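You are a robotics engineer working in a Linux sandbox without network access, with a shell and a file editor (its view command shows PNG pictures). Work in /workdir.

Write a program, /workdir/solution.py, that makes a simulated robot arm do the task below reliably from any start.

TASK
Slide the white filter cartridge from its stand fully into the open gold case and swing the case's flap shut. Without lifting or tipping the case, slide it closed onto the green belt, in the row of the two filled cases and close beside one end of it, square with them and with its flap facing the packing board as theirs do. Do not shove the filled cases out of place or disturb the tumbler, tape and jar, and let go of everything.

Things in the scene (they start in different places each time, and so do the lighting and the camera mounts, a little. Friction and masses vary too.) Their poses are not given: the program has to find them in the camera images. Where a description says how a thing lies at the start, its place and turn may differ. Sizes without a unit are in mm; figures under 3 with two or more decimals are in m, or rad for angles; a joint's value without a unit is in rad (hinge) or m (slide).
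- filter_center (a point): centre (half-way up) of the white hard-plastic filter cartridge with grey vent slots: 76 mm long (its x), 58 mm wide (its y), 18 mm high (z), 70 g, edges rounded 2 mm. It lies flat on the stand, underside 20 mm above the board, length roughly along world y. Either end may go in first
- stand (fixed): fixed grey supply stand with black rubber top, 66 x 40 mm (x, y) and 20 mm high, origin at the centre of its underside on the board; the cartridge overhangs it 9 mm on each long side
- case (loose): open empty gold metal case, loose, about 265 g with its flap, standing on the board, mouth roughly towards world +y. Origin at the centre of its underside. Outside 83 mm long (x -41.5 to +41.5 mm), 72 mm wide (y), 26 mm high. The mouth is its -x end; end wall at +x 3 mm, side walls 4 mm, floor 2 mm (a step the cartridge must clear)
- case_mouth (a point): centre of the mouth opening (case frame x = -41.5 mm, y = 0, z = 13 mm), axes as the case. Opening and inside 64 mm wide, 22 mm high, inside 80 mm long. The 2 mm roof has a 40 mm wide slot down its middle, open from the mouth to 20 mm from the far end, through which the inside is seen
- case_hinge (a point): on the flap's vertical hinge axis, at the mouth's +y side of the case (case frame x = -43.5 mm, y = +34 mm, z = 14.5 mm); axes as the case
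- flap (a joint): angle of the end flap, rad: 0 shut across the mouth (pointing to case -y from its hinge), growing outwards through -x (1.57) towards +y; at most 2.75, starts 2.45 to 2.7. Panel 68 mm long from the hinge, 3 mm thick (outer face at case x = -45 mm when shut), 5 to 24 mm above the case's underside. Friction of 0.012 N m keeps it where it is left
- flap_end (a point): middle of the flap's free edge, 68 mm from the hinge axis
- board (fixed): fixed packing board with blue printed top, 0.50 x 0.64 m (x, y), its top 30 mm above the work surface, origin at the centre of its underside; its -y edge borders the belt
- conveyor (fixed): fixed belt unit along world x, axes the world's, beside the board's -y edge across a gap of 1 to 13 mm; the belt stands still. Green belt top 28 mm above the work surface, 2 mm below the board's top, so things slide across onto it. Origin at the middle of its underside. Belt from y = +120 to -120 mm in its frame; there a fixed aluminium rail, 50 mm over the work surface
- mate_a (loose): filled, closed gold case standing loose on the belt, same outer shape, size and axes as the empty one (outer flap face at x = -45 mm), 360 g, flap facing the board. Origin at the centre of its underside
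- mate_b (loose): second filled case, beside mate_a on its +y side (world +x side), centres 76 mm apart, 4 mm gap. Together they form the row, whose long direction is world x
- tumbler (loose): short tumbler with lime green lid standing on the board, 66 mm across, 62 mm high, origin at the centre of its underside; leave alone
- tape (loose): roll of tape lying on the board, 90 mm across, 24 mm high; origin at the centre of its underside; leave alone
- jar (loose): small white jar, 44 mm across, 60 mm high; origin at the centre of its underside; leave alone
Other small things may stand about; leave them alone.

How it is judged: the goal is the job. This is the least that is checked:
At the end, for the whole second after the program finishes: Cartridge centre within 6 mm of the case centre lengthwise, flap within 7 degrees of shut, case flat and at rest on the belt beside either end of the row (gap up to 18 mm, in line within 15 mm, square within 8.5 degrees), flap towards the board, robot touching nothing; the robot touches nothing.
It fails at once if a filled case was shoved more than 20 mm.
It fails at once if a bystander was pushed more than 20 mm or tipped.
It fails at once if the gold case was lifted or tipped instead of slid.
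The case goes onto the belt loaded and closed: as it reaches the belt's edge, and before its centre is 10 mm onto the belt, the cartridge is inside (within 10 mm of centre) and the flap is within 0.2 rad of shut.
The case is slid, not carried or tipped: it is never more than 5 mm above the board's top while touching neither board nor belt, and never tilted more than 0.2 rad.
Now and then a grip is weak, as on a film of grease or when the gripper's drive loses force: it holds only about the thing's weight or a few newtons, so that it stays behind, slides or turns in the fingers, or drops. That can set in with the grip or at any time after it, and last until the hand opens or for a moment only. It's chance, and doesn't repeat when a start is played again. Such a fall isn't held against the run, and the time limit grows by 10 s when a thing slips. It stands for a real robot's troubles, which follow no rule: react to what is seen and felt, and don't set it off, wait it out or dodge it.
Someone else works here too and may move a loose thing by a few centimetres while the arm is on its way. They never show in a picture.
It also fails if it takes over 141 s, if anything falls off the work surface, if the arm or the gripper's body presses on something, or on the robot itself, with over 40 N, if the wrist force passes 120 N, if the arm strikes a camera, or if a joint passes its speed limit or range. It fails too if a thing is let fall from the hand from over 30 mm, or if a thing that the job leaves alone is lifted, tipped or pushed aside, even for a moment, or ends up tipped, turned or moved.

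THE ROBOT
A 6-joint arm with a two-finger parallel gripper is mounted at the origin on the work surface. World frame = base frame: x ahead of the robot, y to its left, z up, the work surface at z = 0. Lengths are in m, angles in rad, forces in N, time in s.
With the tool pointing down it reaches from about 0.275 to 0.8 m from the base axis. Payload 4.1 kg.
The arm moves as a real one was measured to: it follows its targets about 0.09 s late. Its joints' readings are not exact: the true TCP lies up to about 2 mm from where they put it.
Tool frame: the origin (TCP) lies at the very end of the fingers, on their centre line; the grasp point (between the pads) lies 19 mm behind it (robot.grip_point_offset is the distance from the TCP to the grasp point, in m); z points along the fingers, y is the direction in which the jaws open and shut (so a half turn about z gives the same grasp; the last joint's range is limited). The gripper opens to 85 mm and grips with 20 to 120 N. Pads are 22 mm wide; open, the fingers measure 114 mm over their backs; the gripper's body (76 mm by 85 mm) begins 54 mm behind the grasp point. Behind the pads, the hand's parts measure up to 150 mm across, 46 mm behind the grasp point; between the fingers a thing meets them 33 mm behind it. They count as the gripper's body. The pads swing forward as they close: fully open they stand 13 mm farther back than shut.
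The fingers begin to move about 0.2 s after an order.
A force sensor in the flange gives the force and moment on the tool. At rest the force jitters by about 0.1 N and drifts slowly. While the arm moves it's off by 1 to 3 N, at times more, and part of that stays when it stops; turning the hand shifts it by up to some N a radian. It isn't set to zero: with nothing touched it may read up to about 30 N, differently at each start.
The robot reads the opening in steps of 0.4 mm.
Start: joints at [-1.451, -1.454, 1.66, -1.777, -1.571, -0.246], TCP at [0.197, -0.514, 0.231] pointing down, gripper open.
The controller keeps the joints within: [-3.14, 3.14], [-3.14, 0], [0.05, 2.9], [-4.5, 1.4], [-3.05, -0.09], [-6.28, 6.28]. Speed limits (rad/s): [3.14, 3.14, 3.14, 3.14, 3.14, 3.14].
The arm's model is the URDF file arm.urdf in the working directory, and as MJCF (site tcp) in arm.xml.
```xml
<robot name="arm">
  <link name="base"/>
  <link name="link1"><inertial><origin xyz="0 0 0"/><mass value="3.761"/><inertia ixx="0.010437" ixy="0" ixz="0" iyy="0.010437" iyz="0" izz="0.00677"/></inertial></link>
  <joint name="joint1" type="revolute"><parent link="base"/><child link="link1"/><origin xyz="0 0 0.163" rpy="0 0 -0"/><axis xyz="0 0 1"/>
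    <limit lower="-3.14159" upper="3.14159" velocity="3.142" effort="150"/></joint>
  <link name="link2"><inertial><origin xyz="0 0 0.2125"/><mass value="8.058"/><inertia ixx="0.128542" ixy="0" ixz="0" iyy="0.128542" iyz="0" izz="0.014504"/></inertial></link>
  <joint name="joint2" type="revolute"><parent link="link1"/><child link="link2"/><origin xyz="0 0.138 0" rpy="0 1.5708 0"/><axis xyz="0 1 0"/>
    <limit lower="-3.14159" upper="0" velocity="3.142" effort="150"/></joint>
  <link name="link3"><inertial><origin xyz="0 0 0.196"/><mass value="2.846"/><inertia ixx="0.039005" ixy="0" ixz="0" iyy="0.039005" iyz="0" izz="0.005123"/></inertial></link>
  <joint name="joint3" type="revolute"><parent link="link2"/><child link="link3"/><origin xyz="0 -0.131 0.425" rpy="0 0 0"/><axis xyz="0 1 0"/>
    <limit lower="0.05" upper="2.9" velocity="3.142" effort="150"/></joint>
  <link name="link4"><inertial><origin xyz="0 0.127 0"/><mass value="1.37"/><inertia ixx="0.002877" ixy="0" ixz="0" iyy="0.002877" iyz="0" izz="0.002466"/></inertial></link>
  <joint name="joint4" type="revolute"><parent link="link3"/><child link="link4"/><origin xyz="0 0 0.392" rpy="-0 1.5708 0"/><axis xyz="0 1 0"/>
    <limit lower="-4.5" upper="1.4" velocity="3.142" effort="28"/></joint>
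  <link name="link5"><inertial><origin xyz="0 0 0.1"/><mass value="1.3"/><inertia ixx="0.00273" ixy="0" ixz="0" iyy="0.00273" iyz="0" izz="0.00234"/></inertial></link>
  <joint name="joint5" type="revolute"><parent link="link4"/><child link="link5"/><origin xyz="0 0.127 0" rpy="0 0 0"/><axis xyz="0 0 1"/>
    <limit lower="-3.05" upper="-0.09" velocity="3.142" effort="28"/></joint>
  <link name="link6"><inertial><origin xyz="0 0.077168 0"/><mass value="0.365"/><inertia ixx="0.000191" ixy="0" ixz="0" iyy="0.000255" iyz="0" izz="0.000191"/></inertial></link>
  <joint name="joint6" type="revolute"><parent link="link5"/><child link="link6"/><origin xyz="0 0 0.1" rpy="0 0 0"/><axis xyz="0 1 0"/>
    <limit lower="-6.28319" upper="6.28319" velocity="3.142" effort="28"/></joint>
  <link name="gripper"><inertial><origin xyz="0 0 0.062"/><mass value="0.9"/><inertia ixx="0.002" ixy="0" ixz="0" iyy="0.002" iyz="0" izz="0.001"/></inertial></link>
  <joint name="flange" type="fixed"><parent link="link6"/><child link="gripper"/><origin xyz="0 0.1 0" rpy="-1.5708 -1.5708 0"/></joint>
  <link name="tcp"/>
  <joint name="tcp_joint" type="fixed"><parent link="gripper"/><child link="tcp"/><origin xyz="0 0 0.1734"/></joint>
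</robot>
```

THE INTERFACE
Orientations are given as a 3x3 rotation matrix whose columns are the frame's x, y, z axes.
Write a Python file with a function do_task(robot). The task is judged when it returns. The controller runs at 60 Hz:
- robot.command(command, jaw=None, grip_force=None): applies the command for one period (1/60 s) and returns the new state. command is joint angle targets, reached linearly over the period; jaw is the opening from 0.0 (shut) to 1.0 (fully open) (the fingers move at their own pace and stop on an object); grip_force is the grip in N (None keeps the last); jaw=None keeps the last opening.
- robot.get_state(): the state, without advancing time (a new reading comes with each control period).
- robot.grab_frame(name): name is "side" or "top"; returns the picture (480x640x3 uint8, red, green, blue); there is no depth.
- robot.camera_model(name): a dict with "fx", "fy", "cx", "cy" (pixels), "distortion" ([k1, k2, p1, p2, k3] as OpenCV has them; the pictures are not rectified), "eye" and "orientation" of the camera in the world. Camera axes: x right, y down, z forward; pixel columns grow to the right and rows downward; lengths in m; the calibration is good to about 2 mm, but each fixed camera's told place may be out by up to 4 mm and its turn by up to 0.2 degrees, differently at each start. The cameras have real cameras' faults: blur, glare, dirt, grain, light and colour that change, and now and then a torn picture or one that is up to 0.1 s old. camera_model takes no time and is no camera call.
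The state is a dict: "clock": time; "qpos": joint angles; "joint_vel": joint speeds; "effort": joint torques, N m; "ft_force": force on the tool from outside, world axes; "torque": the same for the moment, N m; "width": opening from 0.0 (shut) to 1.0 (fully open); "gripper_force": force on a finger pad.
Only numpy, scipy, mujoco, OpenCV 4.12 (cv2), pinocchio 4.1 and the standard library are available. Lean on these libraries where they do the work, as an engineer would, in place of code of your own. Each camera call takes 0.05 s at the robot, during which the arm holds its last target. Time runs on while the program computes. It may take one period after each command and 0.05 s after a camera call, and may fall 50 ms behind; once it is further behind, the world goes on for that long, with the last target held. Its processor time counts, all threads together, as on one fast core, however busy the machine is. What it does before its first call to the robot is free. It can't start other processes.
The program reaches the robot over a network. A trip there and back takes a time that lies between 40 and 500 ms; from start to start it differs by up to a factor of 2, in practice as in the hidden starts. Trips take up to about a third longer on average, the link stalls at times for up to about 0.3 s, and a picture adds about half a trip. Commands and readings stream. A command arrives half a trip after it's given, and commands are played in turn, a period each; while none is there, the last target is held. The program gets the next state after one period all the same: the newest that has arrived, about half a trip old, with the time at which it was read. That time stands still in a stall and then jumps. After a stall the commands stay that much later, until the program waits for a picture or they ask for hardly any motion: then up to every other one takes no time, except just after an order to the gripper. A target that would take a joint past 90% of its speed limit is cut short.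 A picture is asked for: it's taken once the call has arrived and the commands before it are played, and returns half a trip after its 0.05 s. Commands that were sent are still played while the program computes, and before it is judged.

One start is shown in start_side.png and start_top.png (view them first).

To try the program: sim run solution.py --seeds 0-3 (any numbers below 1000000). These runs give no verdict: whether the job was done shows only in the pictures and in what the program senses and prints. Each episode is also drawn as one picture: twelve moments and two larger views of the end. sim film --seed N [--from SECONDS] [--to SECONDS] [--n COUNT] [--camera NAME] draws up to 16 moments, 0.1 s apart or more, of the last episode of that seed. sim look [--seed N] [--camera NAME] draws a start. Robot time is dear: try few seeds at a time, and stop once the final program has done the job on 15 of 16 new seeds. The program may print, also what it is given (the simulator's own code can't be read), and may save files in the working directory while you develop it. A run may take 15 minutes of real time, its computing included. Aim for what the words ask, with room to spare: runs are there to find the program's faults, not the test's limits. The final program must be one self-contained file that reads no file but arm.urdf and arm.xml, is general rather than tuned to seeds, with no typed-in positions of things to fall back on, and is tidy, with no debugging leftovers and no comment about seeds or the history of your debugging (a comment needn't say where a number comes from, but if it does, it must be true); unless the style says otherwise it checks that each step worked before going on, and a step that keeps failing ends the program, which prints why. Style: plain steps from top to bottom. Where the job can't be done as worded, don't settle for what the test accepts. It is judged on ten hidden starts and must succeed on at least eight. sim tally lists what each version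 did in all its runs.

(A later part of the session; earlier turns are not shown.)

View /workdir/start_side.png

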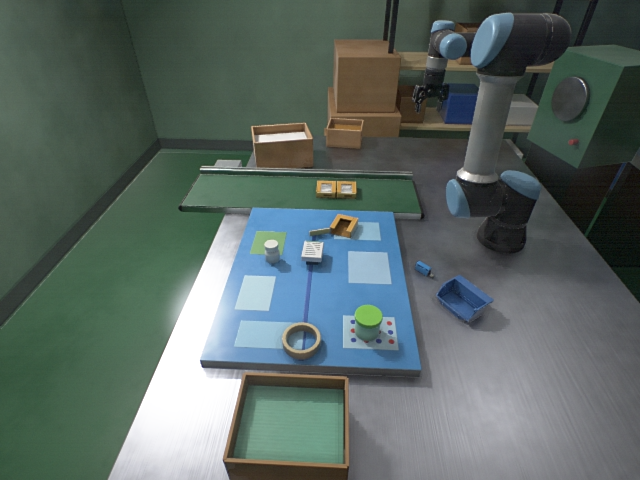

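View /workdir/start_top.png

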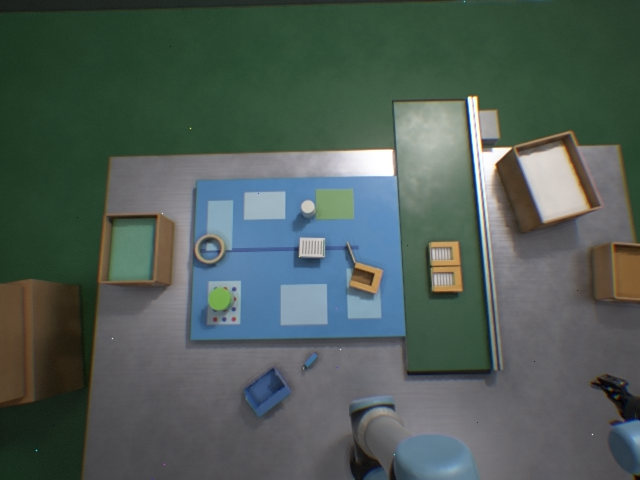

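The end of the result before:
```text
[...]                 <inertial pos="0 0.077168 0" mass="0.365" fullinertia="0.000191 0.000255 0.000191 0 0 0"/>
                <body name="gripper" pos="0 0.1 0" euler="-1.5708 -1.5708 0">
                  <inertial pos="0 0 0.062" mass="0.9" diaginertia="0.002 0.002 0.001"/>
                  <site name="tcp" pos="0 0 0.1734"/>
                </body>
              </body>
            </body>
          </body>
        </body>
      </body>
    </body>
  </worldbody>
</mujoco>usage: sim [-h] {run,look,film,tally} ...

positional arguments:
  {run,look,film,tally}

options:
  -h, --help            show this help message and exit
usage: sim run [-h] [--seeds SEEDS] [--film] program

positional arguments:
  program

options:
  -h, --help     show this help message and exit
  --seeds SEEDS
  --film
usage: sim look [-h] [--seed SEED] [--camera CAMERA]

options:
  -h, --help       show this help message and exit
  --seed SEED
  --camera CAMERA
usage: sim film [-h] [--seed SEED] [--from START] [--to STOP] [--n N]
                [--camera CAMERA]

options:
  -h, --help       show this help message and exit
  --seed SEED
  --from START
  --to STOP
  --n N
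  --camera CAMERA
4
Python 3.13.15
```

```bash
cd /workdir; for s in 0 1 2; do sim look --seed $s; done; sim look --seed 0 --camera top; ls -la pics; sim tally
```

```bash
cd /workdir; python3 -c "
import cv2
for n,b in (('top',(180,160,500,380)),('side',(190,160,430,380))):
    im=cv2.imread(f'start_{n}.png');c=im[b[1]:b[3],b[0]:b[2]];cv2.imwrite(f'/tmp/{n}.png',cv2.resize(c,None,fx=4,fy=4,interpolation=cv2.INTER_CUBIC))
"; pip list 2>/dev/null
```

```text
picture: /workdir/pics/look_1.png
picture: /workdir/pics/look_2.png
picture: /workdir/pics/look_3.png
picture: /workdir/pics/look_4.png
total 1244
drwxr-xr-x 2 agent agent   4096 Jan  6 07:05 .
drwxr-xr-x 3 agent agent   4096 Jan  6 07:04 ..
-rw-r--r-- 1 agent agent 301939 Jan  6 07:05 look_1.png
-rw-r--r-- 1 agent agent 321838 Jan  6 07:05 look_2.png
-rw-r--r-- 1 agent agent 302900 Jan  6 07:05 look_3.png
-rw-r--r-- 1 agent agent 334613 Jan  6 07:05 look_4.png
no runs yet
```

View /tmp/top.png

View /tmp/side.png

View /workdir/pics/look_1.png

View /workdir/pics/look_4.png

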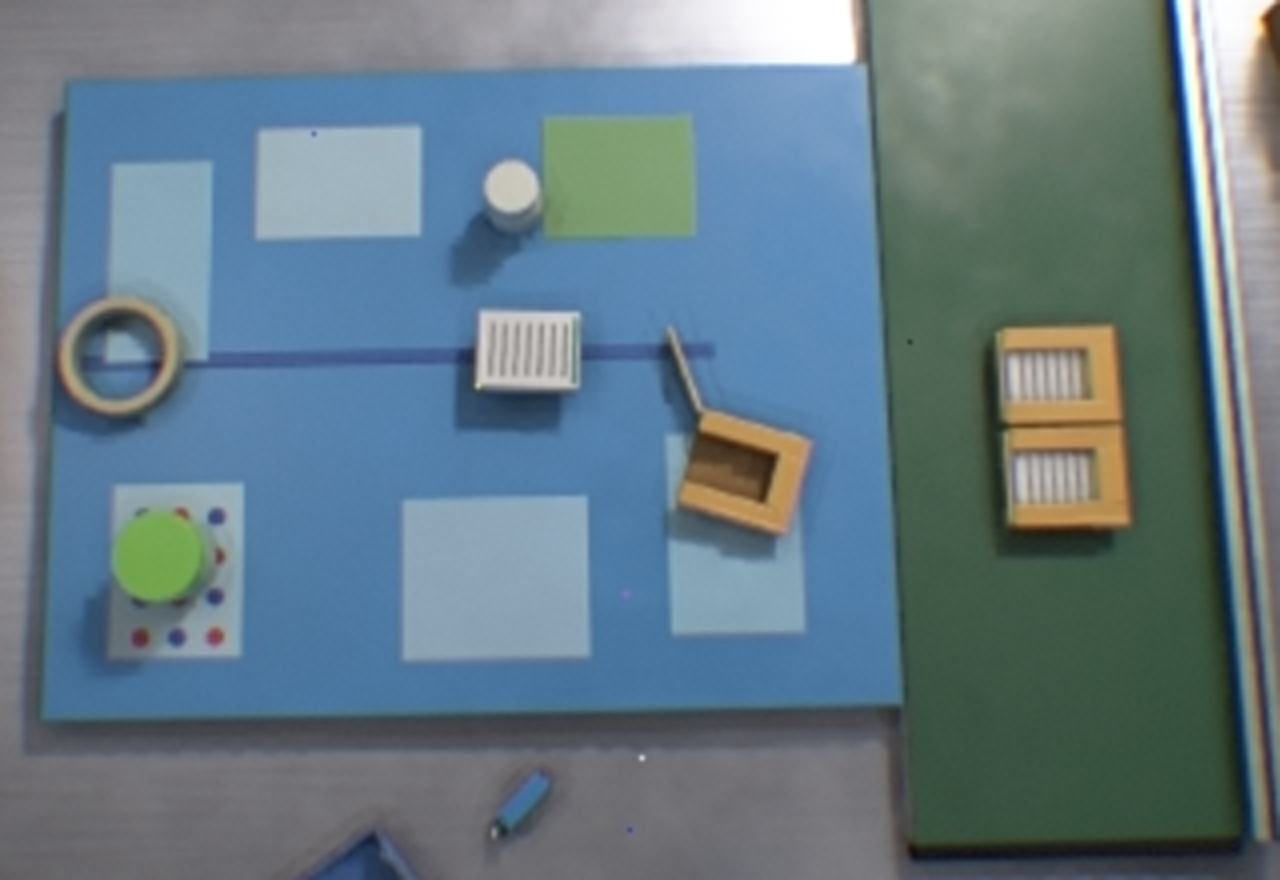

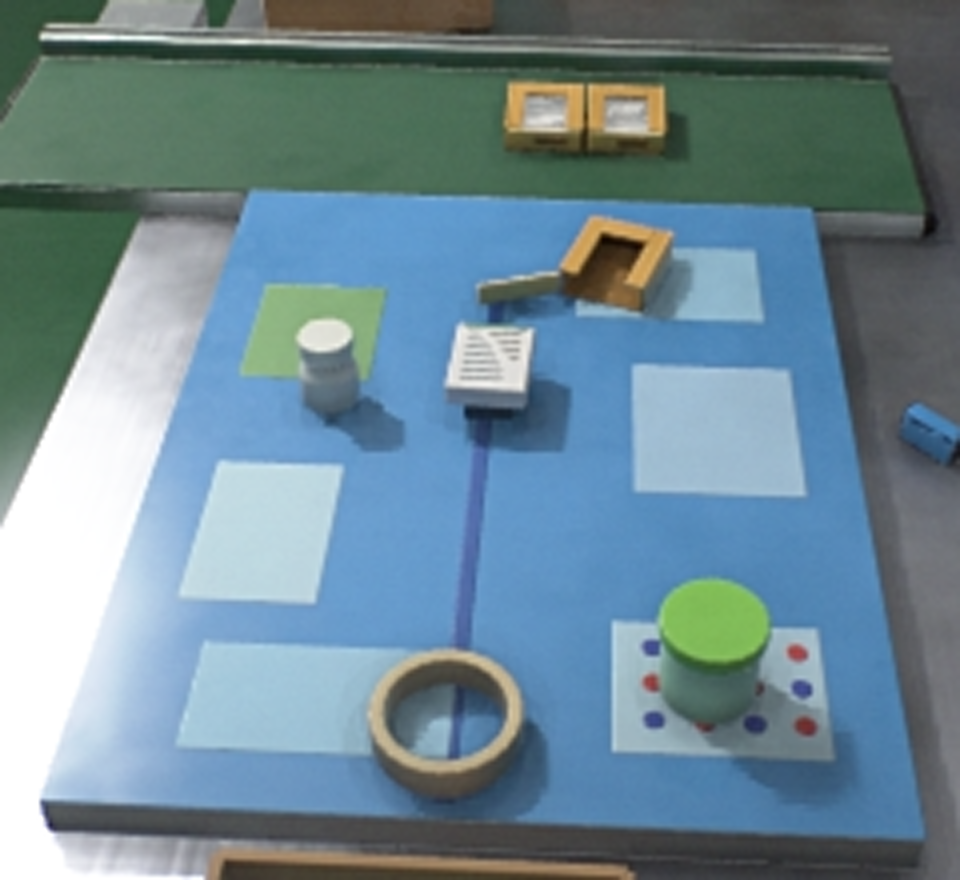

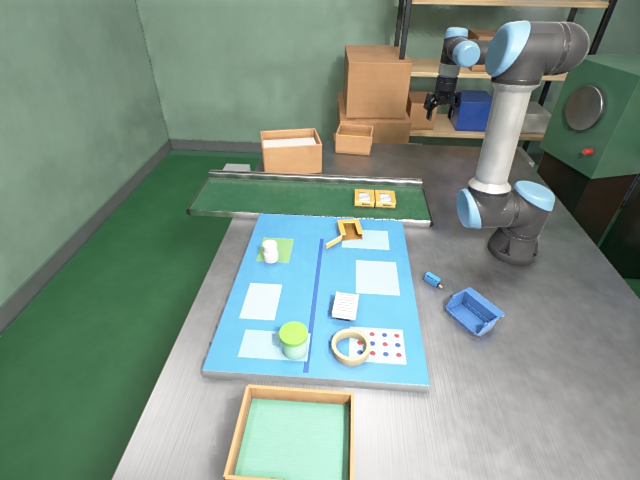

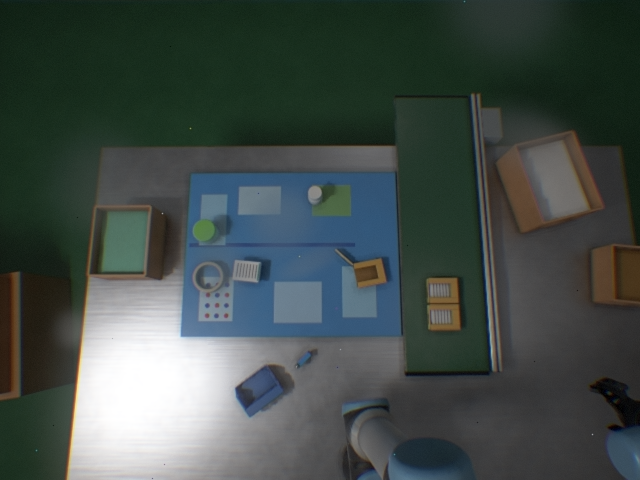

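```bash
cd /workdir; mkdir -p dev/look; for s in $(seq 0 23); do for c in top side; do p=$(sim look --seed $s --camera $c | awk '{print $2}'); mv $p dev/look/${c}_$s.png; done; done
python3 -c "
import cv2,numpy as np
ims=[cv2.resize(cv2.imread(f'dev/look/top_{s}.png')[150:370,170:500],None,fx=1.5,fy=1.5,interpolation=cv2.INTER_CUBIC) for s in range(24)]
for k in range(2):
  cv2.imwrite(f'/tmp/m{k}.png',np.vstack([np.hstack(ims[k*12+i*3:k*12+i*3+3]) for i in range(4)]))
"
cat > dev/cap.py <<'E'
import numpy as np, pickle, time, os
def do_task(robot):
    s=robot.get_state(); print(s)
    cams={n:robot.camera_model(n) for n in ('top','side')}
    print(cams, robot.grip_point_offset, dir(robot))
    fr={'top':[],'side':[]}
    for i in range(3):
        for n in fr:
            fr[n].append(robot.grab_frame(n)); print(robot.get_state()['clock'])
    pickle.dump((cams,fr),open(f'/workdir/dev/cap_{time.time():.3f}.pkl','wb'))
E
sim run dev/cap.py --seeds 0-3; ls dev
```

```text
seed 0: ran (4.7 s)
  peaks (forces smoothed over 0.04 s; joint_speed as a share of its limit): {'wrist_N': 0.02, 'joint_speed': 0.0}
  printed:
    {'clock': 0.0, 'qpos': array([-1.451112, -1.4535  ,  1.660008, -1.777296, -1.5708  , -0.24612 ]), 'joint_vel': array([ 0.00130328, -0.00043423, -0.00147356, -0.00102896, -0.00129386,
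           -0.00034256]), 'effort': array([ 9.01703642e-03, -2.79261849e+01, -2.26717131e+01, -2.52618382e+00,
            1.92797641e-03,  4.43404935e-03]), 'ft_force': array([ 2.94753647,  4.93129071, -8.21309726]), 'torque': array([ 0.16137835, -0.02137292,  0.04573393]), 'gripper_force': 0.0, 'width': 0.9981030444964871}
    {'top': {'fx': 392.13, 'fy': 391.63, 'cx': 325.23, 'cy': 247.35, 'distortion': array([-0.04974,  0.06047,  0.00043,  0.00074, -0.02034]), 'eye': array([0.40167593, 0.1231148 , 1.187689  ]), 'orientation': array([[-0.00587611, -0.9834925 ,  0.18085348],
           [-0.99998095,  0.00543744, -0.00292123],
           [ 0.00188962, -0.1808672 , -0.98350571]])}, 'side': {'fx': 382.3, 'fy': 382.3, 'cx': 322.2, 'cy': 246.3, 'distortion': array([0., 0., 0., 0., 0.]), 'eye': array([0.55752654, 1.0219776 , 0.76752146]), 'orientation': array([[-0.99739512, -0.05520963,  0.0464205 ],
           [-0.07054369,  0.61231185, -0.78746288],
           [ 0.01505171, -0.78868631, -0.61461154]])}} 0.0187 ['Unreachable', '__class__', '__delattr__', '__dict__', '__dir__', '__doc__', '__eq__', '__format__', '__ge__', '__getattribute__', '__getstate__', '__gt__', '__hash__', '__init__', '__init_subclass__', '__le__', '__lt__', '__module__', '__ne__', '__new__', '__reduce__', '__reduce_ex__', '__repr__', '__setattr__', '__sizeof__', '__str__', '__subclasshook__', '__weakref__', 'camera_model', 'command', 'get_state', 'grab_frame', 'grip_point_offset']
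    0.375
    0.9833
    1.5167
    2.0583
    2.675
    3.2
seed 1: ran (5.95 s)
  peaks (forces smoothed over 0.04 s; joint_speed as a share of its limit): {'wrist_N': 0.02, 'joint_speed': 0.0}
  printed:
    {'clock': 0.0, 'qpos': array([-1.4511  , -1.4535  ,  1.659996, -1.777308, -1.5708  , -0.246096]), 'joint_vel': array([-0.00019611,  0.00062273, -0.00115377, -0.0002168 ,  0.00287846,
            0.00154932]), 'effort': array([ 1.14282954e-02, -2.79407658e+01, -2.26662097e+01, -2.52453252e+00,
            1.42152156e-02,  1.03409744e-02]), 'ft_force': array([ 0.53159971, -5.22438574, -2.1319758 ]), 'torque': array([0.0147472 , 0.00386103, 0.00500751]), 'gripper_force': 0.0, 'width': 0.9981030444964871}
    {'top': {'fx': 392.13, 'fy': 391.63, 'cx': 325.23, 'cy': 247.35, 'distortion': array([-0.04974,  0.06047,  0.00043,  0.00074, -0.02034]), 'eye': array([0.38664346, 0.13293238, 1.21033638]), 'orientation': array([[-1.99013750e-02, -9.81792899e-01,  1.88909076e-01],
           [-9.99796669e-01,  2.01567874e-02, -5.69256641e-04],
           [-3.24890795e-03, -1.88881994e-01, -9.81994418e-01]])}, 'side': {'fx': 382.3, 'fy': 382.3, 'cx': 322.2, 'cy': 246.3, 'distortion': array([0., 0., 0., 0., 0.]), 'eye': array([0.55703744, 1.03651441, 0.78169945]), 'orientation': array([[-0.99900522, -0.01127349,  0.04314475],
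           [-0.04079895,  0.62160627, -0.78226663],
           [-0.01800017, -0.78324871, -0.62144786]])}} 0.0187 ['Unreachable', '__class__', '__delattr__', '__dict__', '__dir__', '__doc__', '__eq__', '__format__', '__ge__', '__getattribute__', '__getstate__', '__gt__', '__hash__', '__init__', '__init_subclass__', '__le__', '__lt__', '__module__', '__ne__', '__new__', '__reduce__', '__reduce_ex__', '__repr__', '__setattr__', '__sizeof__', '__str__', '__subclasshook__', '__weakref__', 'camera_model', 'command', 'get_state', 'grab_frame', 'grip_point_offset']
    0.525
    1.375
    2.075
    2.9083
    3.6167
    4.3583
seed 2: ran (4.59 s)
  peaks (forces smoothed over 0.04 s; joint_speed as a share of its limit): {'wrist_N': 0.02, 'joint_speed': 0.0}
  printed:
    {'clock': 0.0, 'qpos': array([-1.451088, -1.4535  ,  1.660008, -1.777296, -1.570812, -0.246084]), 'joint_vel': array([-0.00046649, -0.000731  ,  0.00207658,  0.00065574,  0.00182785,
           -0.00193687]), 'effort': array([ 9.05698145e-03, -2.79505672e+01, -2.26721476e+01, -2.52640549e+00,
            2.93692358e-03, -8.02327994e-03]), 'ft_force': array([-0.22694078, -1.56061786, -7.18750692]), 'torque': array([ 0.04095397, -0.10745425,  0.02290005]), 'gripper_force': 0.0, 'width': 0.9981030444964871}
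    {'top': {'fx': 392.13, 'fy': 391.63, 'cx': 325.23, 'cy': 247.35, 'distortion': array([-0.04974,  0.06047,  0.00043,  0.00074, -0.02034]), 'eye': array([0.39631957, 0.15084415, 1.21341129]), 'orientation': array([[ 0.01470426, -0.98289195,  0.18359519],
           [-0.99949347, -0.0196314 , -0.0250482 ],
           [ 0.0282239 , -0.18313388, -0.98268275]])}, 'side': {'fx': 382.3, 'fy': 382.3, 'cx': 322.2, 'cy': 246.3, 'distortion': array([0., 0., 0., 0., 0.]), 'eye': array([0.55275758, 1.03921356, 0.80310236]), 'orientation': array([[-0.99686655, -0.05206722,  0.05954895],
           [-0.07902406,  0.62218694, -0.77887009],
           [ 0.00350302, -0.78113534, -0.62435191]])}} 0.0187 ['Unreachable', '__class__', '__delattr__', '__dict__', '__dir__', '__doc__', '__eq__', '__format__', '__ge__', '__getattribute__', '__getstate__', '__gt__', '__hash__', '__init__', '__init_subclass__', '__le__', '__lt__', '__module__', '__ne__', '__new__', '__reduce__', '__reduce_ex__', '__repr__', '__setattr__', '__sizeof__', '__str__', '__subclasshook__', '__weakref__', 'camera_model', 'command', 'get_state', 'grab_frame', 'grip_point_offset']
    0.3833
    0.925
    1.5083
    2.0333
    2.5917
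    3.1083
seed 3: ran (3.93 s)
  peaks (forces smoothed over 0.04 s; joint_speed as a share of its limit): {'wrist_N': 0.02, 'joint_speed': 0.0}
  printed:
    {'clock': 0.0, 'qpos': array([-1.4511  , -1.4535  ,  1.659996, -1.777296, -1.570788, -0.246096]), 'joint_vel': array([-8.23567300e-04,  1.32385497e-03,  9.35051933e-04,  1.08735334e-03,
            8.57164320e-05, -1.42769487e-03]), 'effort': array([-2.49497035e-04, -2.79670345e+01, -2.26746526e+01, -2.51393074e+00,
            8.18399897e-03, -1.60824642e-03]), 'ft_force': array([2.48667758, 0.34078444, 0.91738145]), 'torque': array([-0.00794626, -0.03219611,  0.02438088]), 'gripper_force': 0.0, 'width': 0.9981030444964871}
    {'top': {'fx': 392.13, 'fy': 391.63, 'cx': 325.23, 'cy': 247.35, 'distortion': array([-0.04974,  0.06047,  0.00043,  0.00074, -0.02034]), 'eye': array([0.40958201, 0.13392139, 1.21474354]), 'orientation': array([[ 0.02308285, -0.98772574,  0.15448316],
           [-0.99970336, -0.02160389,  0.01124579],
           [-0.00777032, -0.15469692, -0.98793142]])}, 'side': {'fx': 382.3, 'fy': 382.3, 'cx': 322.2, 'cy': 246.3, 'distortion': array([0., 0., 0., 0., 0.]), 'eye': array([0.53711763, 1.04391471, 0.76727363]), 'orientation': array([[-0.99768043, -0.04628589,  0.04991362],
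           [-0.06764228,  0.59187234, -0.80318843],
           [ 0.0076338 , -0.80470165, -0.59363033]])}} 0.0187 ['Unreachable', '__class__', '__delattr__', '__dict__', '__dir__', '__doc__', '__eq__', '__format__', '__ge__', '__getattribute__', '__getstate__', '__gt__', '__hash__', '__init__', '__init_subclass__', '__le__', '__lt__', '__module__', '__ne__', '__new__', '__reduce__', '__reduce_ex__', '__repr__', '__setattr__', '__sizeof__', '__str__', '__subclasshook__', '__weakref__', 'camera_model', 'command', 'get_state', 'grab_frame', 'grip_point_offset']
    0.3083
    0.7333
    1.225
    1.625
    2.0667
    2.5
4 run
cap.py
cap_1799219193.253.pkl
cap_1799219193.750.pkl
cap_1799219193.764.pkl
cap_1799219194.889.pkl
look
```

View /tmp/m0.png

View /tmp/m1.png

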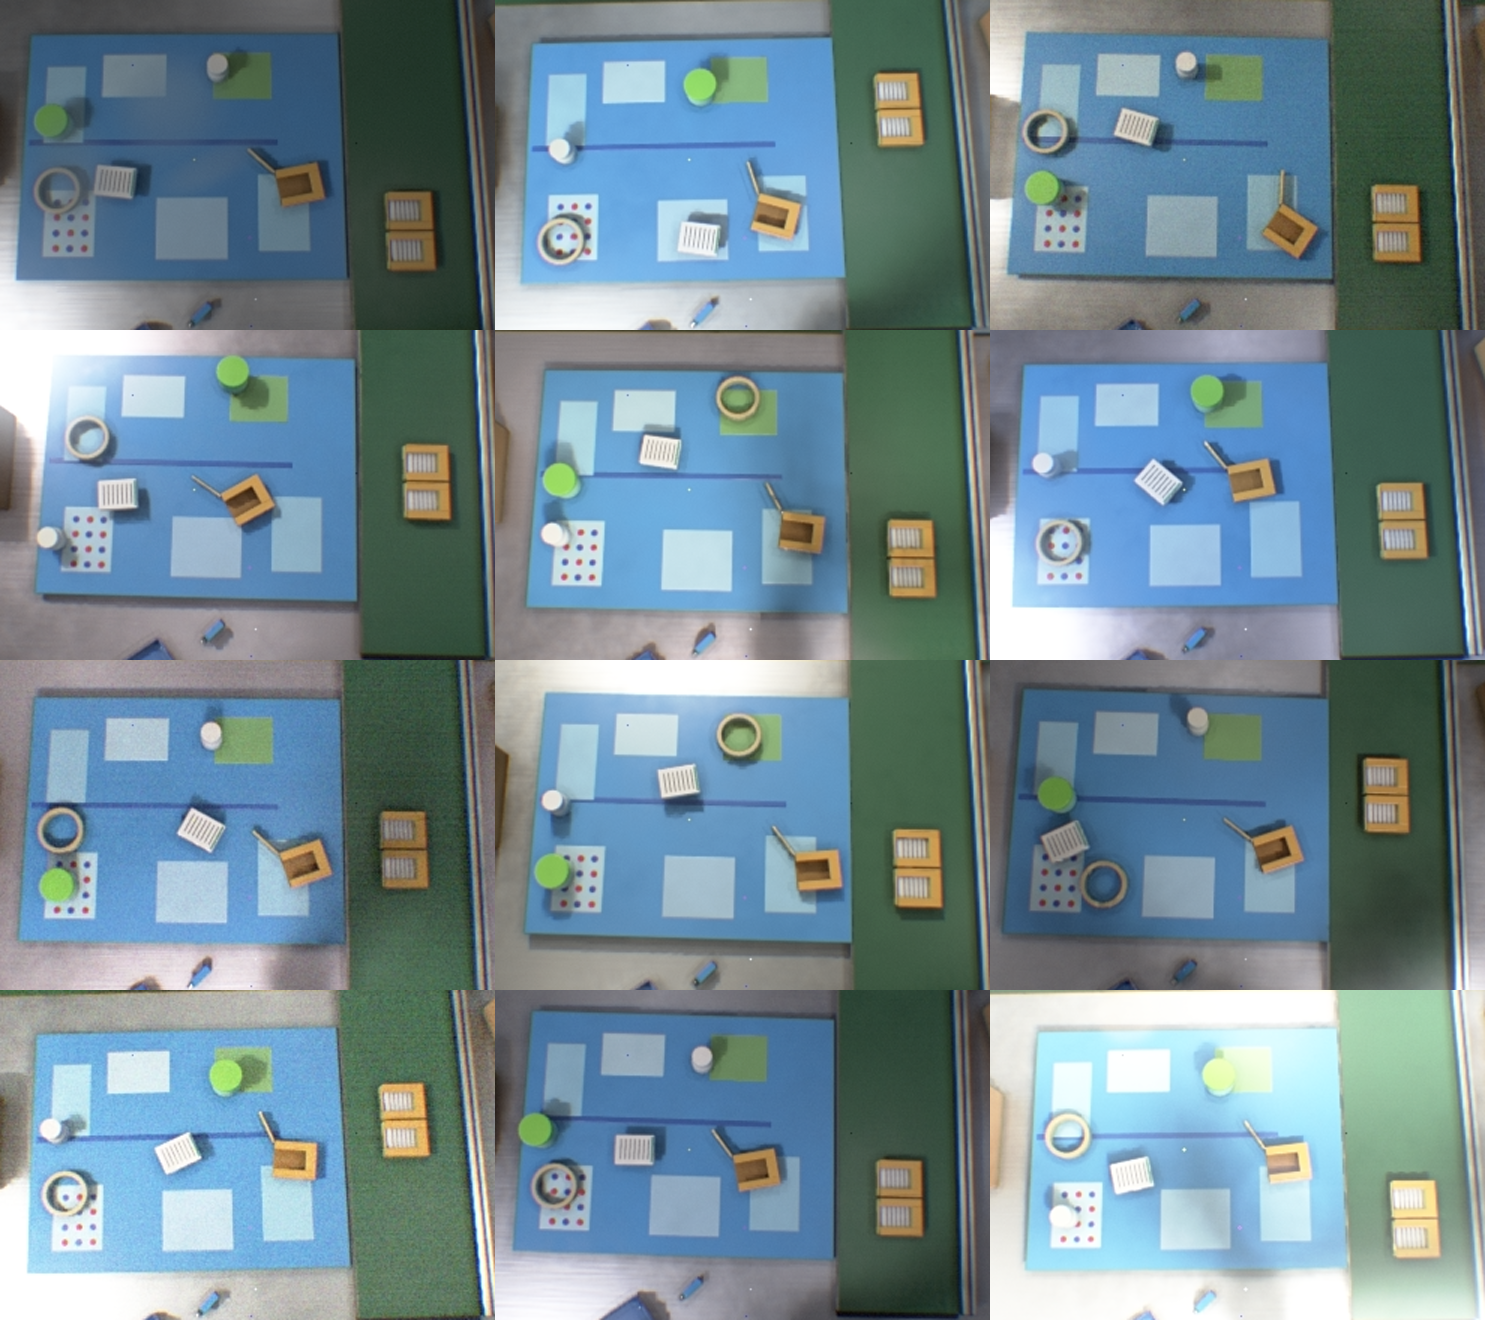

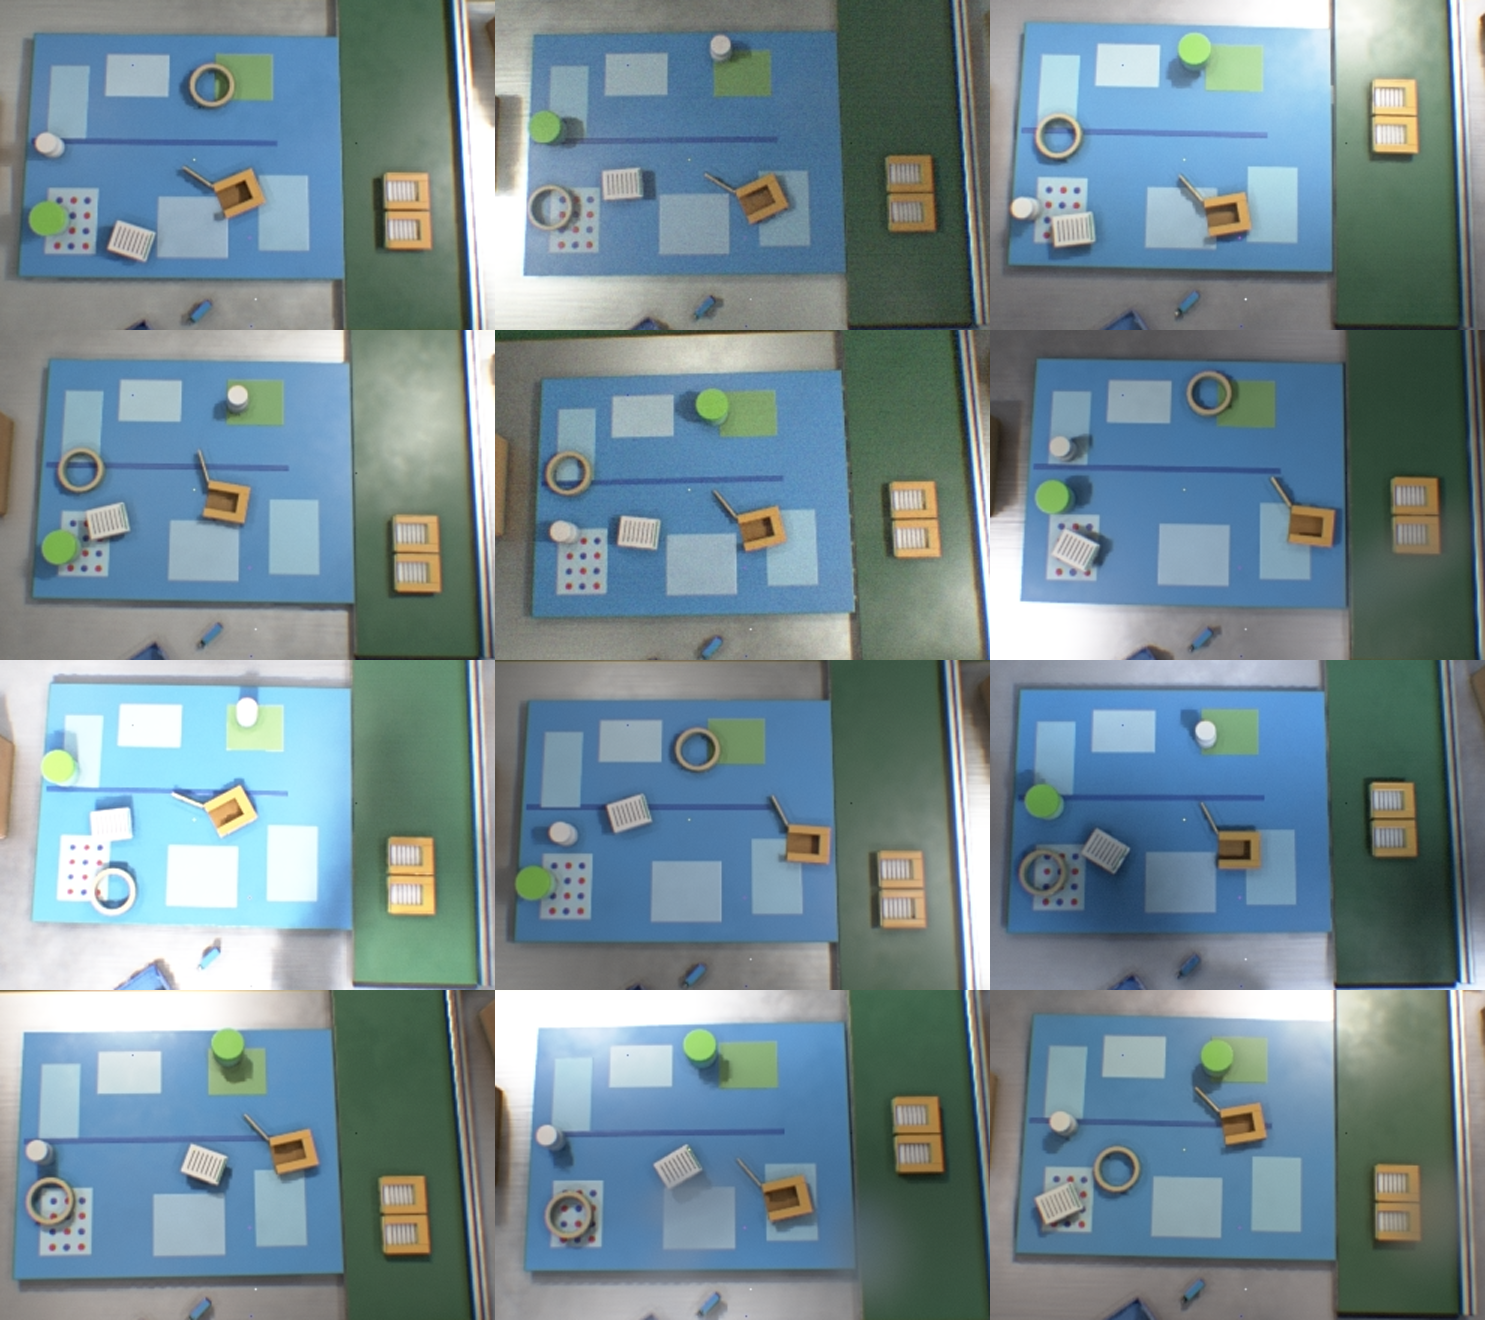

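```bash
cd /workdir; cat > dev/o.py <<'E'
import cv2,numpy as np,pickle,glob
def proj(c,P):
    p=(P-c['eye'])@c['orientation'];x=p[...,0]/p[...,2];y=p[...,1]/p[...,2]
    k1,k2,p1,p2,k3=c['distortion'];r=x*x+y*y;f=1+r*(k1+r*(k2+r*k3))
    return np.stack([c['fx']*(x*f+2*p1*x*y+p2*(r+2*x*x))+c['cx'],c['fy']*(y*f+p1*(r+2*y*y)+2*p2*x*y)+c['cy']],-1)
out=[]
for f in sorted(glob.glob('dev/cap_*.pkl')):
    cams,fr=pickle.load(open(f,'rb'))
    X,Y=np.meshgrid(np.arange(.85,.15,-.001),np.arange(.55,-.45,-.001),indexing='ij')
    row=[]
    for n in ('top','side'):
        uv=proj(cams[n],np.stack([X,Y,0*X+.03],-1)).astype('f4')
        o=cv2.remap(fr[n][0],uv,None,cv2.INTER_CUBIC)[...,::-1].copy()
        o[50::100,::4]=0;o[::4,50::100]=0
        row.append(o)
    out.append(np.hstack(row))
cv2.imwrite('/tmp/o.png',np.vstack(out[:2]))
ims=[]
for s,(u,v) in [(18,(244,258)),(11,(264,272)),(8,(220,270)),(22,(292,267))]:
    ims.append(cv2.resize(cv2.imread(f'dev/look/top_{s}.png')[v-45:v+45,u-45:u+125],None,fx=5,fy=5,interpolation=cv2.INTER_NEAREST))
cv2.imwrite('/tmp/z.png',np.vstack([np.hstack(ims[:2]),np.hstack(ims[2:])]))
ims=[cv2.resize(cv2.imread(f'dev/look/side_{s}.png')[170:390,200:440],None,fx=2,fy=2,interpolation=cv2.INTER_CUBIC) for s in range(12)]
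cv2.imwrite('/tmp/s.png',np.vstack([np.hstack(ims[i*4:i*4+4]) for i in range(3)]))
E
python3 dev/o.py
```

View /tmp/o.png

View /tmp/z.png

View /tmp/s.png

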